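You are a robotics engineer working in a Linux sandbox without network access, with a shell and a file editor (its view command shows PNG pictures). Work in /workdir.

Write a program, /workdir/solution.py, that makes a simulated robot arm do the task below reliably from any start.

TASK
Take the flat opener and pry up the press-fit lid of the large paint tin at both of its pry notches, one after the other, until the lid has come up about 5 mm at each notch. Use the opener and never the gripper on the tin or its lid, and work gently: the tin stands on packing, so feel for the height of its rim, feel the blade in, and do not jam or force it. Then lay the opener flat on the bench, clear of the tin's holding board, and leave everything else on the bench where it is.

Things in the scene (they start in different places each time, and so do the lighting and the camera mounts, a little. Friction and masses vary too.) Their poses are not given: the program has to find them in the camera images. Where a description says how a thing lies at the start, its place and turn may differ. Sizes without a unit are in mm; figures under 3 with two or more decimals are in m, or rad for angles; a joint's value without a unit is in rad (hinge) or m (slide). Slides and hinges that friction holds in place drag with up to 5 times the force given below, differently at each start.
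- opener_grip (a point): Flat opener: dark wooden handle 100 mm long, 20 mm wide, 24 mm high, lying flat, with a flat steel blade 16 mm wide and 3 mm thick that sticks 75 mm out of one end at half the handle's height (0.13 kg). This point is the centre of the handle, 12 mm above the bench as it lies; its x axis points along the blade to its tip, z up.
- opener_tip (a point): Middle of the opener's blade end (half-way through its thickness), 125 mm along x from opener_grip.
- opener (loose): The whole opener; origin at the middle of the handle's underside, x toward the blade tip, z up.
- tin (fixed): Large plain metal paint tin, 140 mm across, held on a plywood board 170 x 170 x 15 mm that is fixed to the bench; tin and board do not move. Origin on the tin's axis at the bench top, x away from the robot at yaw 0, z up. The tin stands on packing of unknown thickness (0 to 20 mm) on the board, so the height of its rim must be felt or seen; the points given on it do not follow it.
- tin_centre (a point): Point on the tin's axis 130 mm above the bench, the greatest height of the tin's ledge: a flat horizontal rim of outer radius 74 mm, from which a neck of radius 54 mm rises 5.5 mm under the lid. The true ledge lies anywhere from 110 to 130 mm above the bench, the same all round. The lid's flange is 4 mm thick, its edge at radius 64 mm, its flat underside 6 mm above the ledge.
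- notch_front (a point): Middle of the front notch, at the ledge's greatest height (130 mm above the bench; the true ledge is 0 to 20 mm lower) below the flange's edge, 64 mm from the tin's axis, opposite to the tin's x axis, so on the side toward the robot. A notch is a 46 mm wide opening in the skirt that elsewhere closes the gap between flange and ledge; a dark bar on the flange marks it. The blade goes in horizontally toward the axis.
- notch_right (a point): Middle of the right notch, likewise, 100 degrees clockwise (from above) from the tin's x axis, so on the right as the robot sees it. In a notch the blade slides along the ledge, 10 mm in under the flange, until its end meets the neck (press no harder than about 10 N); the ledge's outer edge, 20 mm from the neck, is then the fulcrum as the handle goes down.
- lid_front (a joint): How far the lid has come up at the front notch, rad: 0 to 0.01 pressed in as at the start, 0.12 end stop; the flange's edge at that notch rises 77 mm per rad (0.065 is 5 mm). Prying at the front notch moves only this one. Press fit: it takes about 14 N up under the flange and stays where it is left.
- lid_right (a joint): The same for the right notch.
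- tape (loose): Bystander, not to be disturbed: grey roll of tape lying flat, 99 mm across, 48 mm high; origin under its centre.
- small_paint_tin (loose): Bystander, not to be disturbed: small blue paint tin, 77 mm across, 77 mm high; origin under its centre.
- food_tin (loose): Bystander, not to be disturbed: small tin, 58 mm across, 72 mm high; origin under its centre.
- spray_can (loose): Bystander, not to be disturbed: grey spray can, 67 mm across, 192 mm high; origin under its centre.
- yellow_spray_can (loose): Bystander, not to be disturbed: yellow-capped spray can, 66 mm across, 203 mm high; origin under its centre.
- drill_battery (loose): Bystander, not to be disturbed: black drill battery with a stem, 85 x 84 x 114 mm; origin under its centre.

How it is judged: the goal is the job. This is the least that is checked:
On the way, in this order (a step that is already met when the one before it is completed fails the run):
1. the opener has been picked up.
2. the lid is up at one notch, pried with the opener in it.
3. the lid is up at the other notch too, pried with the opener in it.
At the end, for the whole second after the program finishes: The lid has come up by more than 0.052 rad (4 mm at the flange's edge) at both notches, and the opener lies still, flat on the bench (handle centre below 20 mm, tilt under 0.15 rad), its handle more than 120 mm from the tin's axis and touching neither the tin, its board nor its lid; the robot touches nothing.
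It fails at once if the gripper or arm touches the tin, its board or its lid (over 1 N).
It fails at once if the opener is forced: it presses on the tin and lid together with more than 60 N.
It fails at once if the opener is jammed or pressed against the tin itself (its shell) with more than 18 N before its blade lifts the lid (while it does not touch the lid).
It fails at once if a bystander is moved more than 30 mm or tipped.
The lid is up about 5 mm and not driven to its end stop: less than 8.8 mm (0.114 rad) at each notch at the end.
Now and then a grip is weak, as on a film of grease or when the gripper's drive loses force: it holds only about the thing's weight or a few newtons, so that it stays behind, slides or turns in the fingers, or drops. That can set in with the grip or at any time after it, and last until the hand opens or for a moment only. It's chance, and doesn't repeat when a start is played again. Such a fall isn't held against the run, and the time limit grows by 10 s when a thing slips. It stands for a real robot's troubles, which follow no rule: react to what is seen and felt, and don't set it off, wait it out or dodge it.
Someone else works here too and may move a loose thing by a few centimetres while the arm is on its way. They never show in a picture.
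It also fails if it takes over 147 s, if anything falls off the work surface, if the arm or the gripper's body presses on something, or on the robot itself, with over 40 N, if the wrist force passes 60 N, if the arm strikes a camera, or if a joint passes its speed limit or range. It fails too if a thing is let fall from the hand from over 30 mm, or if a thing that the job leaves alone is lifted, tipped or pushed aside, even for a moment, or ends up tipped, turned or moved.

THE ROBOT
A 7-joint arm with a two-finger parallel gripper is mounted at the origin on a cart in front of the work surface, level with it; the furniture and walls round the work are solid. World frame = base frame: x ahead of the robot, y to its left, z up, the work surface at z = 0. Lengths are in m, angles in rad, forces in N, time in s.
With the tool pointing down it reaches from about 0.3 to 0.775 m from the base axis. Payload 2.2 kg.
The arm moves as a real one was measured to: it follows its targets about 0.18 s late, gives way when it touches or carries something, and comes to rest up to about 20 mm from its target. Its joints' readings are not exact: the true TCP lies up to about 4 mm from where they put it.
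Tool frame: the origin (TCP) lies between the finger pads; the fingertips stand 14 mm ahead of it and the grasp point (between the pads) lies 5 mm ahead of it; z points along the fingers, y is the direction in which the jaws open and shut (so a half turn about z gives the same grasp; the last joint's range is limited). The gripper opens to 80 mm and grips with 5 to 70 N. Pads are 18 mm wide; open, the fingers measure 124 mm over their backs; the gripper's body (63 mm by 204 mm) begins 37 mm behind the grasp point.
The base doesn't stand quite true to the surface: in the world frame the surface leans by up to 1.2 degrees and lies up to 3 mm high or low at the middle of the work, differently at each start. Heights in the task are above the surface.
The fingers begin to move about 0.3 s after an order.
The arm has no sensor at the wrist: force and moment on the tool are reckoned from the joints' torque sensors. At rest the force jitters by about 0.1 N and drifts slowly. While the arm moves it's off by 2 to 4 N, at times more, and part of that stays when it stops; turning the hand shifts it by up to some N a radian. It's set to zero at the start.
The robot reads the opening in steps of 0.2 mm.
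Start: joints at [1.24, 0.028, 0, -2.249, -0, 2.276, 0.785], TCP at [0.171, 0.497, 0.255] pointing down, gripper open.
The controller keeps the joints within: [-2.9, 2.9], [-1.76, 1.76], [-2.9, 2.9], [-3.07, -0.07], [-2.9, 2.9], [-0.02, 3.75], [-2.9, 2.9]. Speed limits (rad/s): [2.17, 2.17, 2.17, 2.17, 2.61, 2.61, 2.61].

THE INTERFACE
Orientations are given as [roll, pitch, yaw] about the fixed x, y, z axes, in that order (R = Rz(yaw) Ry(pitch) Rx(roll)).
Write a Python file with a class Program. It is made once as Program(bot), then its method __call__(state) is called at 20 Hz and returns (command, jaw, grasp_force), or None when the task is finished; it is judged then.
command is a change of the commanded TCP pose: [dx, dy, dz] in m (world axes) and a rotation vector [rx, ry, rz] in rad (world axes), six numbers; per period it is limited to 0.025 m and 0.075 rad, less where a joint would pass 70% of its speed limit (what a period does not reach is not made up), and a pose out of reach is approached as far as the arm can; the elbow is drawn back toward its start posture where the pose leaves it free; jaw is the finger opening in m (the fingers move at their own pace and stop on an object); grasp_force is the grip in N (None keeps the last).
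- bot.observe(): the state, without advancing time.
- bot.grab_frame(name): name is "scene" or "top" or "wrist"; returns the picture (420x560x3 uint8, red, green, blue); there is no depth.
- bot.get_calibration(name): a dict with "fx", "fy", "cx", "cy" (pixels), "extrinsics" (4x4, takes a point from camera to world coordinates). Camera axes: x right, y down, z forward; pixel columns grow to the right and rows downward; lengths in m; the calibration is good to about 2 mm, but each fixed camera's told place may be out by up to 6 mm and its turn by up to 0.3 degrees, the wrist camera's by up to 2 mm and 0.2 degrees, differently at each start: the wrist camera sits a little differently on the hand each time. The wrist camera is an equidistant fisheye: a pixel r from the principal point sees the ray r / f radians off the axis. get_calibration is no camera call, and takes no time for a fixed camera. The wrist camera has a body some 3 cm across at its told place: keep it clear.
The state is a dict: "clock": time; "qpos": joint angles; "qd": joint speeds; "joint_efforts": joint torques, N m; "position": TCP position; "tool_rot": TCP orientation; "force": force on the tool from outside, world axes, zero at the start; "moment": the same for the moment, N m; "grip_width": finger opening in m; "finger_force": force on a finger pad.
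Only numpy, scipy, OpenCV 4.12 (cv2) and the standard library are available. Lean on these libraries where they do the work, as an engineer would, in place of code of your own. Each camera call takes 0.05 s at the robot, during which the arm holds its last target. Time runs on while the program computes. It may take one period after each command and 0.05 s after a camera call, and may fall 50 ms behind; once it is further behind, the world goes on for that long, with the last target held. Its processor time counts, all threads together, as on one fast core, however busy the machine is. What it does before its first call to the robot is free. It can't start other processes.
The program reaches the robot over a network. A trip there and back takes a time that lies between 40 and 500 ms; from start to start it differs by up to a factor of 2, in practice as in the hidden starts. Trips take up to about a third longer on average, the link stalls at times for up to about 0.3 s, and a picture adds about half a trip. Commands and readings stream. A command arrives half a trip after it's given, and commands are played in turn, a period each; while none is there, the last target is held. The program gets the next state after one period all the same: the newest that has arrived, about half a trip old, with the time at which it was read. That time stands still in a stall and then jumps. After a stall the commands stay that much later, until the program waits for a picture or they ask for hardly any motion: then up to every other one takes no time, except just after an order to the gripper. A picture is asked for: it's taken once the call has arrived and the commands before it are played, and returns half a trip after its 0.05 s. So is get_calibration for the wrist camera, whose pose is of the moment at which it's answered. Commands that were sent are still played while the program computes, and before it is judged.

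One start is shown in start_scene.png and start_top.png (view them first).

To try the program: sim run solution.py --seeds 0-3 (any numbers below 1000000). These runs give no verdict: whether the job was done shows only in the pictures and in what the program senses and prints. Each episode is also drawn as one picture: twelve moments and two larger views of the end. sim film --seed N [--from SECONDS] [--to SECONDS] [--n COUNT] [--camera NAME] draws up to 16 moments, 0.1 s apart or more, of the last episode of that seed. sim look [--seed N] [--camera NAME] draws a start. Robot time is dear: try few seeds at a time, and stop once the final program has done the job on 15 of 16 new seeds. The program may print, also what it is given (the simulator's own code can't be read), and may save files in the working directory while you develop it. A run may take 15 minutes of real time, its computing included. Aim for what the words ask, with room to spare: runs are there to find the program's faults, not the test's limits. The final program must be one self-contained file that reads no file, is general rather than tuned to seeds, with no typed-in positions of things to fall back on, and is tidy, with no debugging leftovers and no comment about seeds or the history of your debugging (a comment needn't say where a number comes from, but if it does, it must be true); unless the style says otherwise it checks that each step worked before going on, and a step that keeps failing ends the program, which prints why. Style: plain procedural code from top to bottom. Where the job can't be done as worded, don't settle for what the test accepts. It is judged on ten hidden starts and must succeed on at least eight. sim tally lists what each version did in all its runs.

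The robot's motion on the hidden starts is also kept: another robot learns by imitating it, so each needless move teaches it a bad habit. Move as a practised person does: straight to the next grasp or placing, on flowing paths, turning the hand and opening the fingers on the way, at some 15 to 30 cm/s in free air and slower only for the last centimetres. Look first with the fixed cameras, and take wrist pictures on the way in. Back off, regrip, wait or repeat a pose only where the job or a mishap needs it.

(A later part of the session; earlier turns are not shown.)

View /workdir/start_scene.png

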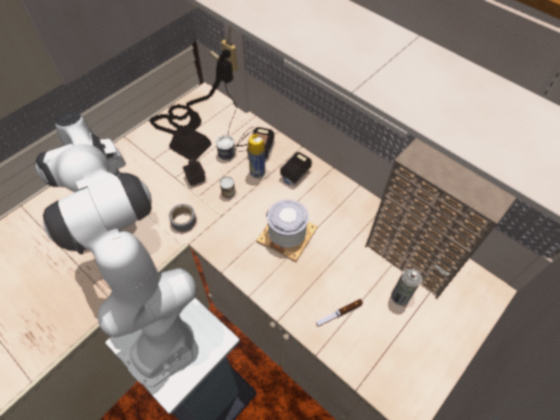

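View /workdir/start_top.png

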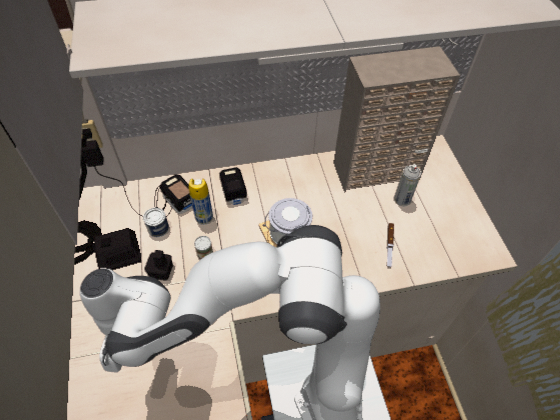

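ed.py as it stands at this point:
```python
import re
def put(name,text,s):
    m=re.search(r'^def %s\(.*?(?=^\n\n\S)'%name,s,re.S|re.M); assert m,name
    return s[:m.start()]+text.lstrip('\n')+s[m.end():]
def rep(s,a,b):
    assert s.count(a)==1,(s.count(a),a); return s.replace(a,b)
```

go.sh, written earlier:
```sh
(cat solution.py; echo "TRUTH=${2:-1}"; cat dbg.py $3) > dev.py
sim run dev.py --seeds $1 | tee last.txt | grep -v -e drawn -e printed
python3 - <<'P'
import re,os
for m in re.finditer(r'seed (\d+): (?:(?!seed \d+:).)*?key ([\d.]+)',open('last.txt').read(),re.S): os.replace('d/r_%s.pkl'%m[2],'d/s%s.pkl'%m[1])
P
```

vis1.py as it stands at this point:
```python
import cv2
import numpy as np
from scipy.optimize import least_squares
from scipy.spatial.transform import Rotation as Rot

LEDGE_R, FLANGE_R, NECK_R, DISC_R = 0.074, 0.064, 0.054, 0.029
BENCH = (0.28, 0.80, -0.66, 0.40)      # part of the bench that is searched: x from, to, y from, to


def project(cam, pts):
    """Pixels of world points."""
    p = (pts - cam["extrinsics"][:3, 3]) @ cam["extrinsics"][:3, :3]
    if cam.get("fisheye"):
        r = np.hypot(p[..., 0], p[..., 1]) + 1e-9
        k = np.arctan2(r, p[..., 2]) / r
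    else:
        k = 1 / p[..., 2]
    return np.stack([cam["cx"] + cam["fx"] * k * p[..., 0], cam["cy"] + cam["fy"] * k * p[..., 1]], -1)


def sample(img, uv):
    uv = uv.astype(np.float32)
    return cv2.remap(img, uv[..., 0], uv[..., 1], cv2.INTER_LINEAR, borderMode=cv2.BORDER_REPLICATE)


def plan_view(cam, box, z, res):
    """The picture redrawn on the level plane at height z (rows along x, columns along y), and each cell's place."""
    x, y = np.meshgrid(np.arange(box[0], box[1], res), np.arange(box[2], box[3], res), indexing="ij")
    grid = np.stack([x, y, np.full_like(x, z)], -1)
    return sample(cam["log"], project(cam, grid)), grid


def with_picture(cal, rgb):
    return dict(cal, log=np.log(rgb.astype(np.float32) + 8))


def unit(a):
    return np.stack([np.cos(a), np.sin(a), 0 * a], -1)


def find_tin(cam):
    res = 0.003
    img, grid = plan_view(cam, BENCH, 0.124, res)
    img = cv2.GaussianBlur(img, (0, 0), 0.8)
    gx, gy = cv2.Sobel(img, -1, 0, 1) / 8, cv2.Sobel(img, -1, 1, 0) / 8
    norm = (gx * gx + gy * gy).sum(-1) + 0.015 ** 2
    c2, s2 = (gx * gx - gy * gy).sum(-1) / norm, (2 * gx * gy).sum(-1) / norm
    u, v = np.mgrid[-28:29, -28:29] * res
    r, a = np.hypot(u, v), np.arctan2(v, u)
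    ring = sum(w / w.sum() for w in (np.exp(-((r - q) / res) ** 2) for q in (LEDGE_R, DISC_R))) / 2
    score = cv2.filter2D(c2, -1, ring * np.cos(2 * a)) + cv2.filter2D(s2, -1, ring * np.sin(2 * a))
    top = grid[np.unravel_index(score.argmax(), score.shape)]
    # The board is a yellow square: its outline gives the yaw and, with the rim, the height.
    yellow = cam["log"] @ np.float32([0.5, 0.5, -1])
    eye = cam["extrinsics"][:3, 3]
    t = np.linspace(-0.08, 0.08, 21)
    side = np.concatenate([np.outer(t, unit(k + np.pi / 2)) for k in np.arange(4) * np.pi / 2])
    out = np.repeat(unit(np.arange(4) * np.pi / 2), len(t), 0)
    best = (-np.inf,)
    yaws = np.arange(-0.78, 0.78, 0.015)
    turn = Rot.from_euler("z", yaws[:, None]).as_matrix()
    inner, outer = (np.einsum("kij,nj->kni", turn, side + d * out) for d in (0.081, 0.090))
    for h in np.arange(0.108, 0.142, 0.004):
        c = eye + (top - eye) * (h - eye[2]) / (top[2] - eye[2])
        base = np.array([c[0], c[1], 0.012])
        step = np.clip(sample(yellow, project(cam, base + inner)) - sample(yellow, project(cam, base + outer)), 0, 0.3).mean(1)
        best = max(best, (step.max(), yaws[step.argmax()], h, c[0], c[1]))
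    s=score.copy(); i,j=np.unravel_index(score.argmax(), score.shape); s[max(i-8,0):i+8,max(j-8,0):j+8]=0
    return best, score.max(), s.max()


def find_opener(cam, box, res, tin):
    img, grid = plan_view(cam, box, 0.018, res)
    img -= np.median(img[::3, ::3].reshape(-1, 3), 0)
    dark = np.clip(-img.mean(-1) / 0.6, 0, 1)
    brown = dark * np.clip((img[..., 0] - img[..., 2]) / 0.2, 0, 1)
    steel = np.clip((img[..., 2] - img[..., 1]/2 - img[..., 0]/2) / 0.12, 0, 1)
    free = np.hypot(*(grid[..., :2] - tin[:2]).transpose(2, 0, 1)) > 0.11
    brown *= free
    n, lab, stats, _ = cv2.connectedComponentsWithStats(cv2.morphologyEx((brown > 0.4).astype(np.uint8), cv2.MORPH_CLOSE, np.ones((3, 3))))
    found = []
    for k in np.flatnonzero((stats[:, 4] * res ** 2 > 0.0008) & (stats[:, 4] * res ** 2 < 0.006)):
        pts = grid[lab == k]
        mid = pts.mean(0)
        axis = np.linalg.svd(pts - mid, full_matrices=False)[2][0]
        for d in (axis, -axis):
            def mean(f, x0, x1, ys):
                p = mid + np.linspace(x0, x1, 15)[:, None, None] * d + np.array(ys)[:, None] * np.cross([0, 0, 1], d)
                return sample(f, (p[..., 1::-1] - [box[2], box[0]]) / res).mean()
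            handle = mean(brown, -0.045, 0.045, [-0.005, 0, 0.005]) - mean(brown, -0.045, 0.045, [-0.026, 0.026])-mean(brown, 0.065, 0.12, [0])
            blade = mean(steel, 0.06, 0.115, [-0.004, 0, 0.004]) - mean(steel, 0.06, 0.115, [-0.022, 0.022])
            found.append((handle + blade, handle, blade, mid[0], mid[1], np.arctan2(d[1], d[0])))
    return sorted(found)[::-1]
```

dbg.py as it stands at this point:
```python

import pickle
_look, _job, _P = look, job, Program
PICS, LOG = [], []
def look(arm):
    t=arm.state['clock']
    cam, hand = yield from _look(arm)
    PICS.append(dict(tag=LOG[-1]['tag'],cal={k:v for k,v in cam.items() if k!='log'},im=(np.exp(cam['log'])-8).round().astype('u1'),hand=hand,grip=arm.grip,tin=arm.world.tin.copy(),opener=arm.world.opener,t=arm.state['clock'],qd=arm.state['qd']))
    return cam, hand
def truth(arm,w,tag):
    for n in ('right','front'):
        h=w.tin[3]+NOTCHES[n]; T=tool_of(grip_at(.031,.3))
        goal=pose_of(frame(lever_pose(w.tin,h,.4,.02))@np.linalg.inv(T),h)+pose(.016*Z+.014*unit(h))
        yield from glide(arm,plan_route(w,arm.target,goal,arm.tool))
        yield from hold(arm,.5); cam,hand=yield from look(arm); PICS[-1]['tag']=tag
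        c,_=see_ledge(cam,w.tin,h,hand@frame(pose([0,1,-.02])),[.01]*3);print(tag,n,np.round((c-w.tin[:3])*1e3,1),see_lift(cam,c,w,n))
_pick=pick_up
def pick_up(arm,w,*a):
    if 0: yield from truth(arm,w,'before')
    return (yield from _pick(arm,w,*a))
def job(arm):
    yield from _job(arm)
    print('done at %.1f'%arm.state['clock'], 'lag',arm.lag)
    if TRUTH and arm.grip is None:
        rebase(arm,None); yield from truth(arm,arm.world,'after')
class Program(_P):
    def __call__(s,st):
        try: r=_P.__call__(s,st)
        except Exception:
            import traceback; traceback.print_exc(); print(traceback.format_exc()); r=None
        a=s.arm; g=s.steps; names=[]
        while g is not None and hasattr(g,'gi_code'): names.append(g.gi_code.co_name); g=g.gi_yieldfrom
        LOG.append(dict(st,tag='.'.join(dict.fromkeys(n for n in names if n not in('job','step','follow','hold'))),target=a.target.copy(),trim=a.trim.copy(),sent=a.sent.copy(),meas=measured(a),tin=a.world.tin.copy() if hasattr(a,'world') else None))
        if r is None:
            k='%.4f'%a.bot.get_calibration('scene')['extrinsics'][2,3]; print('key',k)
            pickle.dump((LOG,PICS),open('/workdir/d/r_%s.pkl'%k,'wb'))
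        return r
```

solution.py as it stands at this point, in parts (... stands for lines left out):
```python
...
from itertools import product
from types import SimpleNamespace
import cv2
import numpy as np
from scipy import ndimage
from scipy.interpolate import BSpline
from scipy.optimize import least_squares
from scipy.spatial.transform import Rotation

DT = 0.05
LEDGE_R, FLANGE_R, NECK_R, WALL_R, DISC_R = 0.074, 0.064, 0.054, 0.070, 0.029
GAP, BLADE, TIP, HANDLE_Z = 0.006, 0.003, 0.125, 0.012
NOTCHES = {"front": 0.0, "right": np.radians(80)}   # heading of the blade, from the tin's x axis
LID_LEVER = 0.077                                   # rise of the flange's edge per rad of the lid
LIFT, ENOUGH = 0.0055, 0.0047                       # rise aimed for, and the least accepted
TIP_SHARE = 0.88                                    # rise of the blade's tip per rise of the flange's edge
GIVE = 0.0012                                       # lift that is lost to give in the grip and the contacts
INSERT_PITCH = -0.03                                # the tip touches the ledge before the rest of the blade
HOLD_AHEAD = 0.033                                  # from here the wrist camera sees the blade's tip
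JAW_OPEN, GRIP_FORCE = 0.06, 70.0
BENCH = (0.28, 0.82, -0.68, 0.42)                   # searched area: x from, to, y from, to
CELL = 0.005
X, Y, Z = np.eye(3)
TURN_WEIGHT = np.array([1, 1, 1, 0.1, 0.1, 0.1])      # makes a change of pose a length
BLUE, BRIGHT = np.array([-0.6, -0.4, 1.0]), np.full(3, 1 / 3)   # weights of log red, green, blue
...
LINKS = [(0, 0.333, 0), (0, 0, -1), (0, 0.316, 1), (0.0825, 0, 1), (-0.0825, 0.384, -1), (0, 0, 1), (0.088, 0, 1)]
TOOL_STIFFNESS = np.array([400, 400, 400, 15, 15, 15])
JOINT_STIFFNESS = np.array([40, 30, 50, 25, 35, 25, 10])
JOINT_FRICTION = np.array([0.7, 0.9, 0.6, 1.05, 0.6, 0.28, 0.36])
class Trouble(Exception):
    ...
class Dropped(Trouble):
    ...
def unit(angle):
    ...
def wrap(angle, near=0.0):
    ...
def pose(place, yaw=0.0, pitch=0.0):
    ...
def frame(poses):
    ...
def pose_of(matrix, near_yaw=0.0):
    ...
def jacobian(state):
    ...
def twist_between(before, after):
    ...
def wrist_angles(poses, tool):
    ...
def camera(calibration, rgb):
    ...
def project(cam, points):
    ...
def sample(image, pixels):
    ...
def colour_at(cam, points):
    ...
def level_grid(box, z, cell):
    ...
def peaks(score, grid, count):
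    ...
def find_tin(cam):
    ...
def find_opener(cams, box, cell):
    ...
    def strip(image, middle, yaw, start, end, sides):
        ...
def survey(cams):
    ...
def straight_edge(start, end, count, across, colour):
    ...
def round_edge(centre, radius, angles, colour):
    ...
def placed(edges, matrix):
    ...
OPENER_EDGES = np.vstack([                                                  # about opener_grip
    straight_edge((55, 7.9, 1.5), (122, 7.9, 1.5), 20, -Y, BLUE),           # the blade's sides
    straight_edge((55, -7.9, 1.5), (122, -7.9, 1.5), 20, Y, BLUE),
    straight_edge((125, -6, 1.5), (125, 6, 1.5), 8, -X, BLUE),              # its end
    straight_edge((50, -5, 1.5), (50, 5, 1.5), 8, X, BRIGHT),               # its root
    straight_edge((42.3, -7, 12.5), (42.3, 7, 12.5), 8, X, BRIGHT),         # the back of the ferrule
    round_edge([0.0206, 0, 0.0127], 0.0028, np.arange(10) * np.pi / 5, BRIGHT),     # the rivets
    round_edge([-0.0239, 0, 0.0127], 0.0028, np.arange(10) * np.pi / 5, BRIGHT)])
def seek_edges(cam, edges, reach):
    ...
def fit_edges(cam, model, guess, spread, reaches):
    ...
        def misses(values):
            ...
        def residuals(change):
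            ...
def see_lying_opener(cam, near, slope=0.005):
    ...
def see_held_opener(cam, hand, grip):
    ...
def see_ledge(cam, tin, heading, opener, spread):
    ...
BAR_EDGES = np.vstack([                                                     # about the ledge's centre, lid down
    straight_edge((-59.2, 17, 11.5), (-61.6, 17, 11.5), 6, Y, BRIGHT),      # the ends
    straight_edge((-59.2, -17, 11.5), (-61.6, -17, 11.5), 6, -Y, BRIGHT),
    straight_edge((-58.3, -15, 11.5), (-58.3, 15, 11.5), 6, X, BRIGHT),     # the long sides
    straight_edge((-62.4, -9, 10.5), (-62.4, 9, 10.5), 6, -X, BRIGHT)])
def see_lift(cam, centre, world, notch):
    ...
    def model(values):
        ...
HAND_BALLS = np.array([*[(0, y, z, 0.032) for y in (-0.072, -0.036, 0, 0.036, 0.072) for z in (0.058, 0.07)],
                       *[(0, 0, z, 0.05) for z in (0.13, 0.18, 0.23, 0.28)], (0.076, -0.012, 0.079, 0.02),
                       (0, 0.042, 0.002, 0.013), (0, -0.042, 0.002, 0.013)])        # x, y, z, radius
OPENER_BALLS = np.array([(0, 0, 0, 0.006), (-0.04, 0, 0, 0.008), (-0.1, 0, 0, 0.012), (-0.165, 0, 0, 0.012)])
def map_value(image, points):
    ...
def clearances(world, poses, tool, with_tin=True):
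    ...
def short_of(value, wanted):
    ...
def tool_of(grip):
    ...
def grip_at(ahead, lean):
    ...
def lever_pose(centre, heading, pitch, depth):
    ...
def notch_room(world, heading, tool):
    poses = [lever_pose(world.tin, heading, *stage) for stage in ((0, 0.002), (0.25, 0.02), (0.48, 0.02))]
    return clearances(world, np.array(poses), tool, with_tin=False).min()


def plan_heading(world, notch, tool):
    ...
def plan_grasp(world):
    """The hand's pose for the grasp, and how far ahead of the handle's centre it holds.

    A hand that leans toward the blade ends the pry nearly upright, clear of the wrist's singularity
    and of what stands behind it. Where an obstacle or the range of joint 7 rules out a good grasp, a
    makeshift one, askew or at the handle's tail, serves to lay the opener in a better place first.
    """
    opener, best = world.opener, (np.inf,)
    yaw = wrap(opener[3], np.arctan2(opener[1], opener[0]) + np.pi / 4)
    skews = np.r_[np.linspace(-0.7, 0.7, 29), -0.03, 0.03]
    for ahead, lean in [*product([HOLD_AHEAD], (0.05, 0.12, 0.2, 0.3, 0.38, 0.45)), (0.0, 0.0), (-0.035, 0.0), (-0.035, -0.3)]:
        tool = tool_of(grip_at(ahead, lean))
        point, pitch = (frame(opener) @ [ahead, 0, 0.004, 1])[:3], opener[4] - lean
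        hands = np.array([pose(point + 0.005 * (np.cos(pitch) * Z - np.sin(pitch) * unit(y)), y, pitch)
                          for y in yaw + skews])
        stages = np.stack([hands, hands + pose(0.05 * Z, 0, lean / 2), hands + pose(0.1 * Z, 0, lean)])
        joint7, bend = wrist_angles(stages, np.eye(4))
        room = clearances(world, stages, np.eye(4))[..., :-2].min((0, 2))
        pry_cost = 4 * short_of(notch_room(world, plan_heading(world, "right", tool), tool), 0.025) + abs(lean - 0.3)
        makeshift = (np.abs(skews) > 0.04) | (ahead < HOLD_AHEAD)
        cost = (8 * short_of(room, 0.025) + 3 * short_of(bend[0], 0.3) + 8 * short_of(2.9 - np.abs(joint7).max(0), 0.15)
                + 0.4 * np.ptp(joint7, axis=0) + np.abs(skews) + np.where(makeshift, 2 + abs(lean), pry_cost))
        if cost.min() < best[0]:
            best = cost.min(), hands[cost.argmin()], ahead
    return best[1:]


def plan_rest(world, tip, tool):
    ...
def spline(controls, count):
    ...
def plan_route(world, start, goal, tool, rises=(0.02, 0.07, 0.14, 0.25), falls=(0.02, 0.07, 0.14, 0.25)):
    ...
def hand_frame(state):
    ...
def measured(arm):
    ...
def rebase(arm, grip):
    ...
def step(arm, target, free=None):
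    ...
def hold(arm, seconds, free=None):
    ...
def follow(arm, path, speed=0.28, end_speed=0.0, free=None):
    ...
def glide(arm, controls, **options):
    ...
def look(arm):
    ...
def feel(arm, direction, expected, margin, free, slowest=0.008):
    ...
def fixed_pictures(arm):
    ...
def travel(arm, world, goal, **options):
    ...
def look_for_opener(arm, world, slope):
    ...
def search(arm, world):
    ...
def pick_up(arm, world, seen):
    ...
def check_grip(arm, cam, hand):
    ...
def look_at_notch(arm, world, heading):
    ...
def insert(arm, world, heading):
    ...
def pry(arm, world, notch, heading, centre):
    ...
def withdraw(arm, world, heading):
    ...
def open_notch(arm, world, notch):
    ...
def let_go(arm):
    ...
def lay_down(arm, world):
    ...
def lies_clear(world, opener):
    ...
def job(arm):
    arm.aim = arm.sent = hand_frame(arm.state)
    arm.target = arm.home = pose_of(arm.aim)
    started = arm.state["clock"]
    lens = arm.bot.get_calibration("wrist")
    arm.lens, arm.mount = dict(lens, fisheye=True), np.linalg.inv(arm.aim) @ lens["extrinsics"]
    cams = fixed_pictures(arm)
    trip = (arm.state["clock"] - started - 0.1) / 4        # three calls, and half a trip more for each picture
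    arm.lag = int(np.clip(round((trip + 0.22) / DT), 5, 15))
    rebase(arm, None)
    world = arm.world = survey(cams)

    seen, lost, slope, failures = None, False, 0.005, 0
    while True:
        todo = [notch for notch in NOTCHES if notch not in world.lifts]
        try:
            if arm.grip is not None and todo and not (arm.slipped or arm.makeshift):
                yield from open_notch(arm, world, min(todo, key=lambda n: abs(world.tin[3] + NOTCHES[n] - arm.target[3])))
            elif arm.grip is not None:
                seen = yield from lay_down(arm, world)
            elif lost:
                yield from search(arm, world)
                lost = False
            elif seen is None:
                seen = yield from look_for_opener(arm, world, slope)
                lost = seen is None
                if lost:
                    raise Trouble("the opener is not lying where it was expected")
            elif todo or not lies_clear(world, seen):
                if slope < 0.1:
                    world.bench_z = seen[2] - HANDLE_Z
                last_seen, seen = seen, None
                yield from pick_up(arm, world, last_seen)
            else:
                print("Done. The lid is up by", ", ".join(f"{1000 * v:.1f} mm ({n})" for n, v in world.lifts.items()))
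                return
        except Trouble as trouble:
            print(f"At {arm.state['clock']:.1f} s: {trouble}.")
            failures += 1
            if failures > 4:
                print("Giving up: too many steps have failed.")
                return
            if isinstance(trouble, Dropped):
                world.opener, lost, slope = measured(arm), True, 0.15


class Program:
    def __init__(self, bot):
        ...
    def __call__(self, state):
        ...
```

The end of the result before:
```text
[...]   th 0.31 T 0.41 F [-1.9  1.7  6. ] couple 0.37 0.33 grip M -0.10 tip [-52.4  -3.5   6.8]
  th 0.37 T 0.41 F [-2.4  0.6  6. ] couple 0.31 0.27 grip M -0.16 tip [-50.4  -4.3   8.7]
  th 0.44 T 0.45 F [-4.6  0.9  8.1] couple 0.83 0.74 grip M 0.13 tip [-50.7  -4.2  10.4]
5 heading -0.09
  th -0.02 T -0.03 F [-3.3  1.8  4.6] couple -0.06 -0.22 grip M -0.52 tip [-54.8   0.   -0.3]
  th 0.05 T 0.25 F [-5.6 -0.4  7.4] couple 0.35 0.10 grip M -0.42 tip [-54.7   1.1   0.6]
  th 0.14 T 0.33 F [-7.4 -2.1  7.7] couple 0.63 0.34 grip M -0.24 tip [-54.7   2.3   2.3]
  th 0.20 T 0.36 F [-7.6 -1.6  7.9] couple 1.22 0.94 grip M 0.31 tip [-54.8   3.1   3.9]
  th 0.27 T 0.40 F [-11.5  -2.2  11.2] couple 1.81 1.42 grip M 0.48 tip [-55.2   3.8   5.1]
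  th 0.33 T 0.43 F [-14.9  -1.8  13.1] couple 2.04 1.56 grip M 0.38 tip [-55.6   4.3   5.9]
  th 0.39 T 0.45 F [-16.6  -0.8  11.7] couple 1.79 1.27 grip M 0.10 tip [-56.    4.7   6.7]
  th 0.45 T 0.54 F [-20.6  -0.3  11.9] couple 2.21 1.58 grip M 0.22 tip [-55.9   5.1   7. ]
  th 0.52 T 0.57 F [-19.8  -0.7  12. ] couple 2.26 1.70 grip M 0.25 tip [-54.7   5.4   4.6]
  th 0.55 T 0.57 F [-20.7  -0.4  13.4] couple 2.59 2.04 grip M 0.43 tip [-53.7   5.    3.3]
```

```bash
cd /workdir && cat > t23.py <<'E'
import pickle,sys,itertools
from solution import *
np.set_printoptions(precision=2,suppress=True,linewidth=220)
lim=np.array([2.17]*4+[2.61]*3)
for s in sys.argv[1:]:
  L,P=pickle.load(open('d/s%s.pkl'%s,'rb'));print('seed',s)
  for tag,g in itertools.groupby(L,key=lambda l:l['tag']):
    g=list(g);v=np.array([np.abs(l['qd'])/lim for l in g]);F=np.array([l['force'] for l in g]);l=g[-1]
    sp=np.linalg.norm(np.diff([x['position'] for x in g]+[g[-1]['position']],axis=0),axis=1)
    print('%-36s %5.1f +%4.1f qd %.2f j%d  |F| %4.1f q %s err %s'%(tag[-36:],g[0]['clock'],l['clock']-g[0]['clock'],v.max(),v.max(0).argmax()+1,np.linalg.norm(F,axis=1).max(),np.array(l['qpos'])[4:],((l['meas']-l['target'])[:3]*1e3).round()))
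E
python3 t23.py 2 3
```

```text
seed 2
look_for_opener.travel.glide           0.0 + 5.5 qd 0.57 j7  |F|  5.1 q [ 0.29  2.45 -2.79] err [-9. 37. 17.]
look_for_opener.look                   5.5 + 0.2 qd 0.33 j1  |F|  3.5 q [ 0.26  2.45 -2.85] err [-4.  7. -0.]
pick_up.glide                          5.8 + 1.5 qd 0.17 j2  |F|  4.3 q [ 0.2   2.58 -2.85] err [-6.  6. 47.]
pick_up                                7.4 + 1.4 qd 0.17 j2  |F|  4.2 q [ 0.13  2.67 -2.79] err [-0.  1. -1.]
pen_notch.look_at_notch.travel.glide   8.9 + 2.4 qd 0.56 j7  |F|  4.8 q [ 0.02  2.47 -0.61] err [  2. -13.  34.]
open_notch.look_at_notch.look         11.3 + 0.2 qd 0.38 j7  |F|  3.4 q [ 0.02  2.54 -0.43] err [-3.  4. 15.]
open_notch.insert.glide               11.7 + 1.0 qd 0.08 j6  |F|  2.4 q [ 0.02  2.58 -0.42] err [-4. 22. 21.]
open_notch.insert.feel                12.7 + 3.8 qd 0.18 j5  |F|  6.2 q [-0.12  2.62 -0.27] err [-1. -4.  8.]
open_notch.pry                        16.6 + 2.8 qd 0.23 j5  |F| 12.1 q [ 0.73  2.79 -1.09] err [-11. -12.   6.]
open_notch.pry.look                   19.4 + 0.2 qd 0.04 j7  |F| 12.4 q [ 0.76  2.79 -1.12] err [-11. -12.   6.]
open_notch.pry                        19.7 + 2.2 qd 0.12 j7  |F| 15.1 q [ 1.02  2.74 -1.4 ] err [-15. -16.   5.]
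open_notch.pry.look                   22.0 + 0.2 qd 0.04 j7  |F| 15.4 q [ 1.05  2.73 -1.43] err [-15. -16.   5.]
open_notch.withdraw.glide             22.3 + 2.3 qd 0.31 j7  |F| 15.4 q [ 0.29  2.76 -0.7 ] err [ 3.  5. -1.]
pen_notch.look_at_notch.travel.glide  24.6 + 2.1 qd 0.50 j7  |F|  7.5 q [0.06 2.58 1.1 ] err [-5. -6. 21.]
open_notch.look_at_notch.look         26.8 + 0.2 qd 0.27 j7  |F|  6.7 q [0.05 2.58 1.3 ] err [-6. -0. 13.]
open_notch.insert.glide               27.1 + 1.0 qd 0.17 j7  |F|  5.5 q [0.03 2.61 1.38] err [10. -4. 17.]
open_notch.insert.feel                28.1 + 3.8 qd 0.10 j5  |F|  7.2 q [0.08 2.65 1.34] err [-2.  4.  6.]
open_notch.pry                        31.9 + 2.9 qd 0.50 j5  |F| 21.3 q [-1.57  3.05  2.87] err [-25.  17.   4.]
open_notch.pry.look                   34.9 + 0.3 qd 0.65 j3  |F| 23.1 q [-1.61  2.97  2.88] err [-22.  17.   1.]
open_notch.withdraw.glide             35.2 + 3.5 qd 0.68 j3  |F| 22.1 q [-0.36  2.89  1.76] err [ 2.  2. -0.]
lay_down.travel.glide                 38.8 + 1.1 qd 0.31 j2  |F|  6.3 q [-0.04  2.75  1.64] err [-76. -54.  70.]
lay_down.feel                         40.0 + 1.5 qd 0.37 j2  |F|  6.4 q [-0.1   2.78  1.74] err [-5.  4. 11.]
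lay_down.let_go                       41.6 + 0.8 qd 0.04 j5  |F| 12.1 q [-0.08  2.8   1.74] err [-2.  5.  2.]
lay_down.let_go.glide                 42.4 + 0.9 qd 0.20 j2  |F|  5.9 q [-0.02  2.75  1.7 ] err [  2.   3. -70.]
lay_down.look                         43.3 + 0.2 qd 0.26 j2  |F|  4.5 q [-0.02  2.64  1.7 ] err [  4.   5. -14.]
truth.glide                           43.6 + 3.1 qd 0.53 j7  |F|  3.1 q [ 0.13  2.63 -0.38] err [-13.  19.  47.]
truth                                 46.8 + 0.4 qd 0.33 j7  |F|  3.7 q [ 0.2   2.72 -0.53] err [-7.  6.  1.]
truth.look                            47.3 + 0.3 qd 0.04 j3  |F|  3.7 q [ 0.2   2.73 -0.53] err [-6.  6.  0.]
truth.glide                           47.6 + 2.7 qd 0.50 j7  |F|  5.7 q [-0.1   2.79  1.29] err [-16. -10.  21.]
truth                                 50.4 + 0.5 qd 0.31 j7  |F|  4.2 q [-0.14  2.79  1.5 ] err [-5.  6.  5.]
truth.look                            50.9 + 0.2 qd 0.02 j2  |F|  2.8 q [-0.14  2.79  1.51] err [-4.  6.  3.]
                                      51.2 + 0.0 qd 0.02 j1  |F|  2.7 q [-0.14  2.79  1.51] err [-4.  6.  3.]
seed 3
look_for_opener.travel.glide           0.0 + 6.0 qd 0.43 j7  |F|  5.1 q [ 0.22  2.54 -1.46] err [-40. 106.  38.]
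look_for_opener.look                   6.0 + 0.2 qd 0.34 j1  |F|  3.5 q [ 0.28  2.49 -1.62] err [-20.  42.  22.]
pick_up.glide                          6.3 + 2.0 qd 0.25 j1  |F|  2.7 q [ 0.2   2.55 -1.62] err [  7. -20.  84.]
pick_up                                8.3 + 2.8 qd 0.26 j6  |F|  4.2 q [ 0.03  2.81 -1.39] err [ 4. -1. -0.]
pen_notch.look_at_notch.travel.glide  11.1 + 1.8 qd 0.21 j2  |F|  7.0 q [-0.02  2.44 -1.25] err [-41. -65. -11.]
open_notch.look_at_notch.look         13.0 + 0.2 qd 0.20 j6  |F|  6.3 q [-0.01  2.32 -1.21] err [-16. -17.  30.]
open_notch.insert.glide               13.2 + 1.5 qd 0.10 j4  |F|  3.6 q [ 0.    2.35 -1.19] err [-11.  16.  21.]
open_notch.insert.feel                14.8 + 4.6 qd 0.16 j5  |F|  7.3 q [-0.15  2.49 -1.04] err [  6. -10.   9.]
open_notch.pry                        19.5 + 2.8 qd 0.11 j5  |F|  9.9 q [ 0.23  2.27 -1.4 ] err [  4. -21.   6.]
open_notch.pry.look                   22.3 + 0.3 qd 0.03 j1  |F| 10.5 q [ 0.25  2.25 -1.42] err [  4. -21.   6.]
open_notch.pry                        22.6 + 2.2 qd 0.04 j6  |F| 14.2 q [ 0.3   2.21 -1.47] err [  6. -30.   5.]
open_notch.pry.look                   25.0 + 0.2 qd 0.03 j6  |F| 14.1 q [ 0.32  2.19 -1.48] err [  6. -30.   6.]
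open_notch.withdraw.glide             25.2 + 2.4 qd 0.12 j5  |F| 15.6 q [ 0.19  2.27 -1.4 ] err [-2. 13.  1.]
pen_notch.look_at_notch.travel.glide  27.6 + 1.8 qd 0.53 j7  |F|  5.3 q [ 0.02  2.49 -0.27] err [ 28. -44.   1.]
open_notch.look_at_notch.look         29.5 + 0.2 qd 0.52 j7  |F|  4.9 q [0.02 2.52 0.09] err [ 11. -15.   7.]
open_notch.insert.glide               29.8 + 1.6 qd 0.35 j7  |F|  3.6 q [0.02 2.57 0.32] err [ 9.  9. 28.]
open_notch.insert.feel                31.4 + 3.6 qd 0.16 j6  |F|  4.6 q [-0.1   2.48  0.42] err [-5. -5.  8.]
open_notch.pry                        35.1 + 2.3 qd 0.23 j5  |F| 13.9 q [ 0.39  2.99 -0.02] err [-14.  -5.   7.]
open_notch.pry.look                   37.4 + 0.2 qd 0.19 j3  |F| 14.4 q [ 0.47  3.04 -0.09] err [-13.  -5.   7.]
open_notch.pry                        37.6 + 2.0 qd 0.23 j1  |F| 18.7 q [ 0.51  3.15 -0.16] err [-12.  -6.   6.]
open_notch.pry.look                   39.6 + 0.3 qd 0.23 j1  |F| 18.7 q [ 0.51  3.21 -0.18] err [-11.  -6.   7.]
open_notch.withdraw.glide             39.9 + 4.2 qd 0.16 j1  |F| 17.8 q [0.19 3.   0.12] err [ 8.  8. -1.]
lay_down.travel.glide                 44.2 + 1.2 qd 0.23 j6  |F|  5.7 q [-0.04  2.68  0.3 ] err [-36. 110.  91.]
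lay_down.feel                         45.4 + 1.8 qd 0.31 j2  |F|  5.3 q [-0.18  2.76  0.23] err [-2.  3. 12.]
lay_down.let_go                       47.3 + 0.9 qd 0.02 j7  |F|  7.2 q [-0.18  2.77  0.23] err [-2.  4.  1.]
lay_down.let_go.glide                 48.3 + 0.8 qd 0.04 j7  |F|  3.3 q [-0.16  2.77  0.21] err [ -1.   4. -94.]
lay_down.look                         49.2 + 0.3 qd 0.25 j2  |F|  5.2 q [-0.11  2.74  0.15] err [  5.  -0. -60.]
truth.glide                           49.5 + 2.7 qd 0.41 j7  |F|  6.8 q [ 0.01  2.53 -0.72] err [-69. -27.  17.]
truth                                 52.3 + 0.5 qd 0.40 j7  |F|  4.0 q [ 0.    2.4  -1.12] err [-10.  -1.  10.]
truth.look                            52.8 + 0.3 qd 0.13 j7  |F|  3.4 q [-0.01  2.4  -1.17] err [-2.  2. -3.]
truth.glide                           53.1 + 2.7 qd 0.48 j7  |F|  4.0 q [ 0.15  2.65 -0.32] err [ 49. -50.  16.]
truth                                 55.9 + 0.4 qd 0.48 j7  |F|  5.9 q [0.14 2.78 0.16] err [ 5. -1.  8.]
truth.look                            56.3 + 0.3 qd 0.19 j7  |F|  6.2 q [0.14 2.81 0.23] err [-3.  3.  1.]
                                      56.7 + 0.0 qd 0.01 j2  |F|  4.5 q [0.14 2.81 0.23] err [-3.  3. -0.]
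```

```bash
cd /workdir && cat t11.py; cat > t24.py <<'E'
import pickle
from solution import *
np.set_printoptions(precision=2,suppress=True,linewidth=220)
W=pickle.load(open('d/worlds.pkl','rb'))
for i,w in enumerate(W):
    g,ah=plan_grasp(w);lean=-g[4];T=tool_of(grip_at(ah,lean));h=plan_heading(w,'front',T)
    ps=np.array([lever_pose(w.tin,h,t,.02) for t in np.linspace(0,.6,13)]);q7,b=wrist_angles(ps,T)
    g7,gb=wrist_angles(g,np.eye(4))
    print(i,'tin',w.tin[[0,1,3]],'op',w.opener[[0,1,3]],'ahead',ah,'lean %.2f skew %.2f pick q7 %.2f bend %.2f | front bend %.2f q7 %.2f..%.2f'%(lean,wrap(g[3]-w.opener[3]),g7,gb,b.min(),q7[0],q7[-1]))
E
```

```text
import pickle,time
from solution import *
np.set_printoptions(precision=3,suppress=True,linewidth=200)
Q=pickle.load(open('d/all.pkl','rb'));out=[]
I=np.eye(4)
for k,d in enumerate(Q):
    t=time.time();cams=[camera(d[c+'_cal'],d[c]) for c in('scene','top')]
    w=survey(cams);t1=time.time()
    g,ah=plan_grasp(w);grip=grip_at(ah,-g[4]);t2=time.time();tool=tool_of(grip)
    r=plan_route(w,pose([.171,.497,.255],1.24),g+pose(.095*Z,0,-g[4]),I);t3=time.time()
    h=plan_heading(w,'right',tool);rest=plan_rest(w,lever_pose(w.tin,h,0,0),tool);t4=time.time()
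    rest2=plan_rest(w,lever_pose(w.tin,w.tin[3],0,0),tool)
    print(k,ah,w.opener[[0,1,3]],'skew %.2f lean %.2f L %.3f room %.3f pry %.3f sh %.2f'%(wrap(g[3]-w.opener[3]),grip[4],tool[0,3],clearances(w,g,I)[:-2].min(),notch_room(w,h,tool),h-w.tin[3]-1.396),np.array(wrist_angles(g,I)),np.diff([t,t1,t2,t3,t4]))
    G=level_grid(BENCH,0,CELL/2);im=(np.exp(colour_at(cams[0],G))-8).clip(0,255).astype('u1')
    im[map_value(w.to_tall,G)<0,2]=255;im[map_value(w.to_clutter,G)<.002,1]//=2
    px=lambda p:(int((p[1]-BENCH[2])/CELL*2),int((p[0]-BENCH[0])/CELL*2))
    for c in w.cans: cv2.circle(im,px(c),13,(255,0,0))
    for b in HAND_BALLS: cv2.circle(im,px(frame(g)@[*b[:3],1]),int(b[3]*400),(0,160,0))
    for p in spline([pose([.171,.497,.255],1.24),*r],40): cv2.circle(im,px(p),1,(0,0,0))
    for q in (rest,rest2): cv2.line(im,px(q),px(q[:3]-.175*unit(q[3])),(0,200,255),2)
    out.append(im[::-1,::-1][:,60:])
cv2.imwrite('z.png',np.vstack([np.hstack(out[i:i+4]) for i in range(0,32,4)])[...,::-1])
```

```bash
cd /workdir && python3 -c "
import pickle
from solution import *
Q=pickle.load(open('d/all.pkl','rb'))
pickle.dump([survey([camera(d[c+'_cal'],d[c]) for c in('scene','top')]) for d in Q],open('d/worlds.pkl','wb'))" && python3 t24.py
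```

```text
0 tin [ 0.54 -0.06 -0.59] op [ 0.49 -0.42  2.77] ahead 0.033 lean 0.05 skew 0.00 pick q7 -2.74 bend 0.44 | front bend 0.15 q7 1.36..3.34
1 tin [ 0.62  0.04 -0.31] op [ 0.59 -0.26 -1.56] ahead 0.033 lean 0.20 skew 0.00 pick q7 1.68 bend 0.78 | front bend 0.14 q7 1.16..3.19
2 tin [ 0.66 -0.09 -0.09] op [ 0.47 -0.23 -0.92] ahead 0.033 lean 0.30 skew 0.00 pick q7 1.08 bend 0.81 | front bend 0.05 q7 0.74..-0.51
3 tin [0.58 0.07 0.45] op [ 0.53 -0.33  1.79] ahead 0.033 lean 0.12 skew 0.00 pick q7 -1.30 bend 0.38 | front bend 0.11 q7 0.42..-1.89
4 tin [ 0.55 -0.03  0.11] op [ 0.46 -0.26  1.91] ahead 0.033 lean 0.05 skew 0.00 pick q7 -1.46 bend 0.24 | front bend 0.06 q7 0.57..-2.08
5 tin [ 0.64  0.07 -0.09] op [ 0.43 -0.49  2.1 ] ahead 0.033 lean 0.12 skew 0.00 pick q7 -2.07 bend 0.34 | front bend 0.07 q7 1.01..3.77
6 tin [ 0.63  0.18 -0.11] op [ 0.48 -0.24  1.16] ahead 0.033 lean 0.30 skew 0.00 pick q7 -0.16 bend 0.50 | front bend 0.15 q7 1.14..2.16
7 tin [ 0.63  0.01 -0.47] op [ 0.58 -0.23  4.15] ahead 0.033 lean 0.30 skew 0.00 pick q7 1.96 bend 0.57 | front bend 0.20 q7 1.23..2.28
8 tin [0.59 0.1  0.33] op [ 0.62 -0.18  3.89] ahead 0.033 lean 0.30 skew 0.03 pick q7 2.20 bend 0.45 | front bend 0.06 q7 0.63..-1.92
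9 tin [0.56 0.08 0.37] op [ 0.6  -0.27 -1.74] ahead 0.033 lean 0.05 skew 0.00 pick q7 1.98 bend 0.65 | front bend 0.07 q7 0.52..-2.00
10 tin [ 0.6   0.1  -0.35] op [ 0.43 -0.4  -0.25] ahead 0.033 lean 0.20 skew 0.00 pick q7 0.41 bend 0.81 | front bend 0.19 q7 1.29..2.95
11 tin [ 0.64 -0.   -0.64] op [ 0.47 -0.34  2.18] ahead 0.033 lean 0.05 skew 0.00 pick q7 -1.94 bend 0.31 | front bend 0.30 q7 1.53..2.96
12 tin [0.62 0.11 0.23] op [ 0.46 -0.31  2.28] ahead 0.033 lean 0.05 skew -0.00 pick q7 -2.03 bend 0.25 | front bend 0.05 q7 0.71..3.64
13 tin [ 0.64  0.08 -0.11] op [ 0.44 -0.22 -0.51] ahead 0.033 lean 0.30 skew 0.00 pick q7 0.81 bend 0.79 | front bend 0.09 q7 1.00..2.27
14 tin [ 0.57 -0.07  0.23] op [ 0.46 -0.42  1.94] ahead 0.033 lean 0.12 skew 0.00 pick q7 -1.71 bend 0.32 | front bend 0.11 q7 0.41..-1.88
15 tin [ 0.64  0.07 -0.19] op [ 0.53 -0.23  3.62] ahead 0.0 lean -0.00 skew 0.30 pick q7 2.74 bend 0.44 | front bend 0.11 q7 1.20..3.44
16 tin [ 0.67 -0.08  0.11] op [ 0.4  -0.32  0.97] ahead 0.033 lean 0.45 skew 0.00 pick q7 0.03 bend 0.59 | front bend 0.26 q7 0.58..0.34
17 tin [ 0.6   0.01 -0.03] op [ 0.42 -0.31  0.34] ahead 0.033 lean 0.30 skew 0.00 pick q7 0.20 bend 0.70 | front bend 0.03 q7 0.83..3.56
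18 tin [ 0.55 -0.   -0.64] op [ 0.5  -0.29  1.3 ] ahead 0.033 lean 0.30 skew 0.00 pick q7 -0.36 bend 0.48 | front bend 0.22 q7 1.34..2.71
19 tin [ 0.61 -0.01 -0.69] op [ 0.36 -0.22  0.  ] ahead 0.033 lean 0.30 skew 0.00 pick q7 0.50 bend 0.63 | front bend 0.27 q7 1.39..2.48
20 tin [0.6  0.07 0.23] op [ 0.47 -0.23  4.16] ahead 0.033 lean 0.30 skew 0.00 pick q7 1.72 bend 0.46 | front bend 0.04 q7 0.67..-1.83
21 tin [ 0.65  0.06 -0.17] op [ 0.51 -0.17 -1.76] ahead 0.033 lean 0.30 skew 0.00 pick q7 1.65 bend 0.57 | front bend 0.10 q7 1.03..2.15
22 tin [ 0.64 -0.   -0.17] op [ 0.6  -0.21  3.37] ahead -0.035 lean -0.00 skew -0.15 pick q7 -2.75 bend 0.62 | front bend 0.07 q7 1.04..3.66
23 tin [ 0.52 -0.03  0.21] op [ 0.44 -0.33  1.43] ahead 0.033 lean 0.05 skew 0.00 pick q7 -1.11 bend 0.32 | front bend 0.09 q7 0.46..-1.97
24 tin [0.53 0.12 0.45] op [ 0.4  -0.24 -0.33] ahead 0.033 lean 0.30 skew 0.00 pick q7 0.66 bend 0.73 | front bend 0.06 q7 0.59..-2.09
25 tin [ 0.58  0.06 -0.09] op [ 0.48 -0.3   0.78] ahead 0.033 lean 0.30 skew 0.00 pick q7 -0.08 bend 0.66 | front bend 0.06 q7 0.95..3.63
26 tin [0.56 0.02 0.37] op [ 0.52 -0.42  3.04] ahead 0.033 lean 0.05 skew -0.25 pick q7 -2.75 bend 0.48 | front bend 0.10 q7 0.38..-1.86
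27 tin [0.53 0.06 0.35] op [ 0.51 -0.23  4.86] ahead 0.033 lean 0.30 skew 0.00 pick q7 1.44 bend 0.77 | front bend 0.07 q7 0.57..-2.19
28 tin [ 0.64  0.02 -0.31] op [ 0.49 -0.41  2.83] ahead 0.033 lean 0.05 skew -0.03 pick q7 -2.77 bend 0.43 | front bend 0.13 q7 1.18..3.36
29 tin [ 0.5   0.04 -0.09] op [ 0.57 -0.44  2.59] ahead -0.035 lean -0.00 skew -0.40 pick q7 -2.05 bend 0.88 | front bend 0.05 q7 1.08..3.84
30 tin [0.53 0.14 0.05] op [ 0.55 -0.22 -1.53] ahead 0.033 lean 0.30 skew 0.00 pick q7 1.56 bend 0.77 | front bend 0.05 q7 0.96..3.72
31 tin [0.52 0.08 0.33] op [ 0.5  -0.26  1.4 ] ahead 0.033 lean 0.30 skew 0.00 pick q7 -0.35 bend 0.43 | front bend 0.07 q7 0.63..-2.27
```

```bash
cd /workdir && cat > e1.py <<'E'
from ed import *
s=open('solution.py').read()
s=put('pry','''
def lever_lift(depth, pitch):
    """The rise of the flange's edge that a blade of this depth and pitch should give."""
    return (depth * np.sin(pitch) + 0.9 * BLADE - GAP) / TIP_SHARE - GIVE


def pry(arm, world, notch, heading, centre):
    """Turn the blade about the ledge's edge until the wrist camera shows the lid to be up; returns the lift."""
    inward = unit(heading)
    fulcrum, full_depth = centre - LEDGE_R * inward, LEDGE_R - NECK_R
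    pitch, wanted, extra = arm.target[4], LIFT, 0.0
    press = (arm.target - lever_pose(centre, heading, pitch, full_depth))[:3]
    pitches = np.linspace(0, MAX_PITCH, 20)
    for _ in range(3):
        rate = 0.0
        while True:
            tip = measured(arm)
            depth = np.clip((tip[:3] - fulcrum) @ frame(tip)[:3, 0], 0.014, 0.027)
            goal = np.interp(wanted, lever_lift(depth, pitches), pitches)
            if pitch > goal - 0.004:
                break
            rate = min(rate + 0.8 * DT, 0.26, 0.03 + 1.3 * (goal - pitch))
            pitch += rate * DT
            # The target leads the tip: a little down, to keep the blade on the ledge, and inward, since the
            # sloping blade is squeezed out of the notch. The arm gives about 2 mm per N.
            if tip[4] > 0.2:
                extra = np.clip(extra + 4 * DT * (full_depth + 0.0005 - depth), 0, 0.014)
            lead = ((np.interp(pitch, (0.12, 0.5), (0.002, 0.018)) + extra) * inward
                    - np.interp(pitch, (0.15, 0.5), (0.004, 0.002)) * Z)
            press += 0.25 * (lead - press)
            yield from step(arm, lever_pose(centre, heading, pitch, full_depth) + pose(press), ())
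        cam, hand = yield from look(arm)
        grip = check_grip(arm, cam, hand)
        ledge, _ = see_ledge(cam, world.tin, heading, hand @ frame(grip), [0.003, 0.003, 0.0005])
        seen = see_lift(cam, ledge, world, notch)
        tip = measured(arm)
        depth = (tip[:3] - fulcrum) @ frame(tip)[:3, 0]
        felt = lever_lift(depth, tip[4] + grip[4] - arm.grip[4])
        print("DBG", notch, np.round((grip - arm.grip)[[0, 2, 4]] * 1e3, 1), np.round((ledge - world.tin[:3]) * 1e3, 1), np.round((centre - world.tin[:3]) @ inward * 1e3, 1), 'seen', seen and round(seen * 1e3, 1), 'felt %.1f depth %.1f pitch %.2f extra %.1f lean %.2f' % (felt * 1e3, depth * 1e3, tip[4], extra * 1e3, arm.grip[4]))
        if arm.slipped:
            if seen is not None and seen > LIFT:
                return seen
            raise Trouble("the opener has slipped in the fingers")
        lift = felt if seen is None else np.clip((seen + felt) / 2, seen - 0.001, seen + 0.001)
        if lift > ENOUGH:
            return lift
        wanted = lever_lift(depth, pitch) + np.clip(LIFT - lift, 0.0012, 0.003)
        extra += 0.004
    raise Trouble("the lid does not come up")
''',s)
s=rep(s,"LIFT, ENOUGH = 0.0055, 0.0047 ","LIFT, ENOUGH = 0.0057, 0.0048 ")
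s=rep(s,"GIVE = 0.0012 ","GIVE = 0.0030 ")
s=rep(s,"INSERT_PITCH = -0.03 ","MAX_PITCH = 0.64                                    # the handle's tail stays clear of the bench\nINSERT_PITCH = -0.03 ")
s=rep(s,"abs(lean - 0.3)","abs(lean - 0.38)")
s=rep(s,"((0, 0.002), (0.25, 0.02), (0.48, 0.02))","((0, 0.002), (0.3, 0.02), (0.58, 0.02))")
s=rep(s,"NECK_R, WALL_R, DISC_R = 0.074, 0.064, 0.054, 0.070, 0.029","NECK_R, DISC_R = 0.074, 0.064, 0.054, 0.029")
s=rep(s,"world = arm.world = survey","world = survey")
open('solution.py','w').write(s)
d=open('dbg.py').read()
d=d.replace("arm.world","WORLD[0]").replace("a.world.tin.copy() if hasattr(a,'world') else None","WORLD[0].tin.copy() if WORLD else None")
d=d.replace("PICS, LOG = [], []","""PICS, LOG, WORLD = [], [], []
_survey=survey
def survey(c):
    WORLD.append(_survey(c)); return WORLD[0]""")
a=d.index("def truth");b=d.index("_pick=pick_up")
d=d[:a]+'''def truth(arm,w,tag):
    def view(h):
        return pose_of(frame(pose(w.tin[:3]-.15*unit(h)+.088*Z,h,.85))@np.linalg.inv(frame(pose(arm.mount[:3,3]))),h)
    hs=w.tin[3]+np.array([.7,.6,.8,.5,.9,1.0])
    sc=[min(clearances(w,view(h),np.eye(4),False).min(),.03)*10+min(wrist_angles(view(h),np.eye(4))[1],.3)-.3*abs(h-hs[0]) for h in hs]
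    h=hs[np.argmax(sc)];g=view(h)
    if clearances(w,g,np.eye(4),False).min()<.01: print('no room for truth');return
    yield from glide(arm,[arm.target+pose(.12*Z),g+pose(.2*Z-.03*unit(h),0,-.6),g+pose(.07*Z-.02*unit(h)),g],speed=.25)
    yield from hold(arm,.8,(X,Y,Z)); cam,hand=yield from look(arm); PICS[-1]['tag']=tag
'''+d[b:]
open('dbg.py','w').write(d)
E
python3 e1.py && python3 t24.py | awk '{print $1, $(NF-13),$(NF-12),$(NF-11),$(NF-10),$(NF-2)}' | tr '\n' ';'; sh go.sh 3,6,17
```

```text
0 0.05 skew 0.00 pick 0.15;1 0.20 skew 0.00 pick 0.14;2 0.38 skew 0.00 pick 0.13;3 0.12 skew 0.00 pick 0.11;4 0.05 skew 0.00 pick 0.06;5 0.12 skew 0.00 pick 0.07;6 0.38 skew 0.00 pick 0.21;7 0.38 skew 0.00 pick 0.24;8 0.38 skew 0.03 pick 0.05;9 0.05 skew 0.00 pick 0.07;10 0.20 skew 0.00 pick 0.19;11 0.05 skew 0.00 pick 0.30;12 0.05 skew -0.00 pick 0.05;13 0.38 skew 0.00 pick 0.16;14 0.12 skew 0.00 pick 0.11;15 -0.00 skew 0.30 pick 0.11;16 -0.00 skew 0.00 pick 0.09;17 0.38 skew 0.00 pick 0.05;18 0.38 skew 0.00 pick 0.21;19 0.38 skew 0.00 pick 0.28;20 0.38 skew 0.00 pick 0.06;21 0.38 skew 0.00 pick 0.18;22 -0.00 skew -0.15 pick 0.07;23 0.05 skew 0.00 pick 0.09;24 0.38 skew 0.00 pick 0.07;25 0.38 skew 0.00 pick 0.06;26 0.05 skew -0.25 pick 0.10;27 0.38 skew 0.00 pick 0.06;28 0.05 skew -0.03 pick 0.13;29 -0.00 skew -0.40 pick 0.05;30 0.38 skew 0.00 pick 0.07;31 0.38 skew 0.00 pick 0.04;seed 3: ran (52.29 s, 0.33 s of it while the program computed)
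  peaks (forces smoothed over 0.04 s; joint_speed as a share of its limit): {'wrist_N': 15.78, 'joint_speed': 0.53}; upsets: ['opener was moved 25 mm at 5.6 s']
    DBG right [ 0.  -0.3 14.2] [ 0.  -0.4  0.4] 1.8 seen None felt 5.8 depth 20.3 pitch 0.56 extra 2.2 lean 0.12
    DBG front [ 0.8  0.1 25.9] [0.1 4.7 0.8] 0.3 seen 5.1 felt 6.2 depth 24.2 pitch 0.47 extra 0.0 lean 0.12
    Done. The lid is up by 5.8 mm (right), 5.7 mm (front)
    done at 46.3 lag 14
    key 1.4203
seed 6: ran (81.38 s, 0.57 s of it while the program computed)
  peaks (forces smoothed over 0.04 s; joint_speed as a share of its limit): {'wrist_N': 16.7, 'joint_speed': 0.7}
    DBG right [ 0.4  0.1 13.3] [-1.8  0.6  0.3] 0.9 seen 3.9 felt 5.6 depth 19.3 pitch 0.59 extra 8.5 lean 0.05
    DBG right [ 0.9  0.5 15.8] [-2.4  1.5  0.2] 0.9 seen 4.1 felt 6.4 depth 19.4 pitch 0.62 extra 14.0 lean 0.05
    DBG front [0. 0. 0.] [-4.1 -3.   0.6] 0.3 seen None felt 5.0 depth 18.4 pitch 0.60 extra 9.8 lean 0.06
    At 40.7 s: the opener has slipped in the fingers.
    At 51.6 s: the opener has left the fingers.
    DBG front [-0.5 -1.4 12.3] [-0.   2.6  0.3] 0.3 seen 7.2 felt 6.7 depth 29.2 pitch 0.41 extra 0.0 lean 0.39
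    Done. The lid is up by 5.1 mm (right), 7.0 mm (front)
    done at 75.7 lag 11
    key 1.4622
seed 17: ran (49.03 s, 0.33 s of it while the program computed)
  peaks (forces smoothed over 0.04 s; joint_speed as a share of its limit): {'wrist_N': 13.27, 'joint_speed': 0.68}
    DBG front [0.6 0.5 7.1] [-0.   3.6  0.1] -0.2 seen 5.3 felt 5.3 depth 21.0 pitch 0.52 extra 0.0 lean 0.41
    DBG right [0.9 0.8 1.3] [-0.8  2.3 -0.1] 2.2 seen 5.0 felt 5.4 depth 20.2 pitch 0.56 extra 3.8 lean 0.40
    Done. The lid is up by 5.3 mm (front), 5.2 mm (right)
    done at 43.2 lag 11
    key 1.4203
3 run
Traceback (most recent call last):
  File "<stdin>", line 2, in <module>
FileNotFoundError: [Errno 2] No such file or directory: 'd/r_1.4203.pkl' -> 'd/s17.pkl'
```

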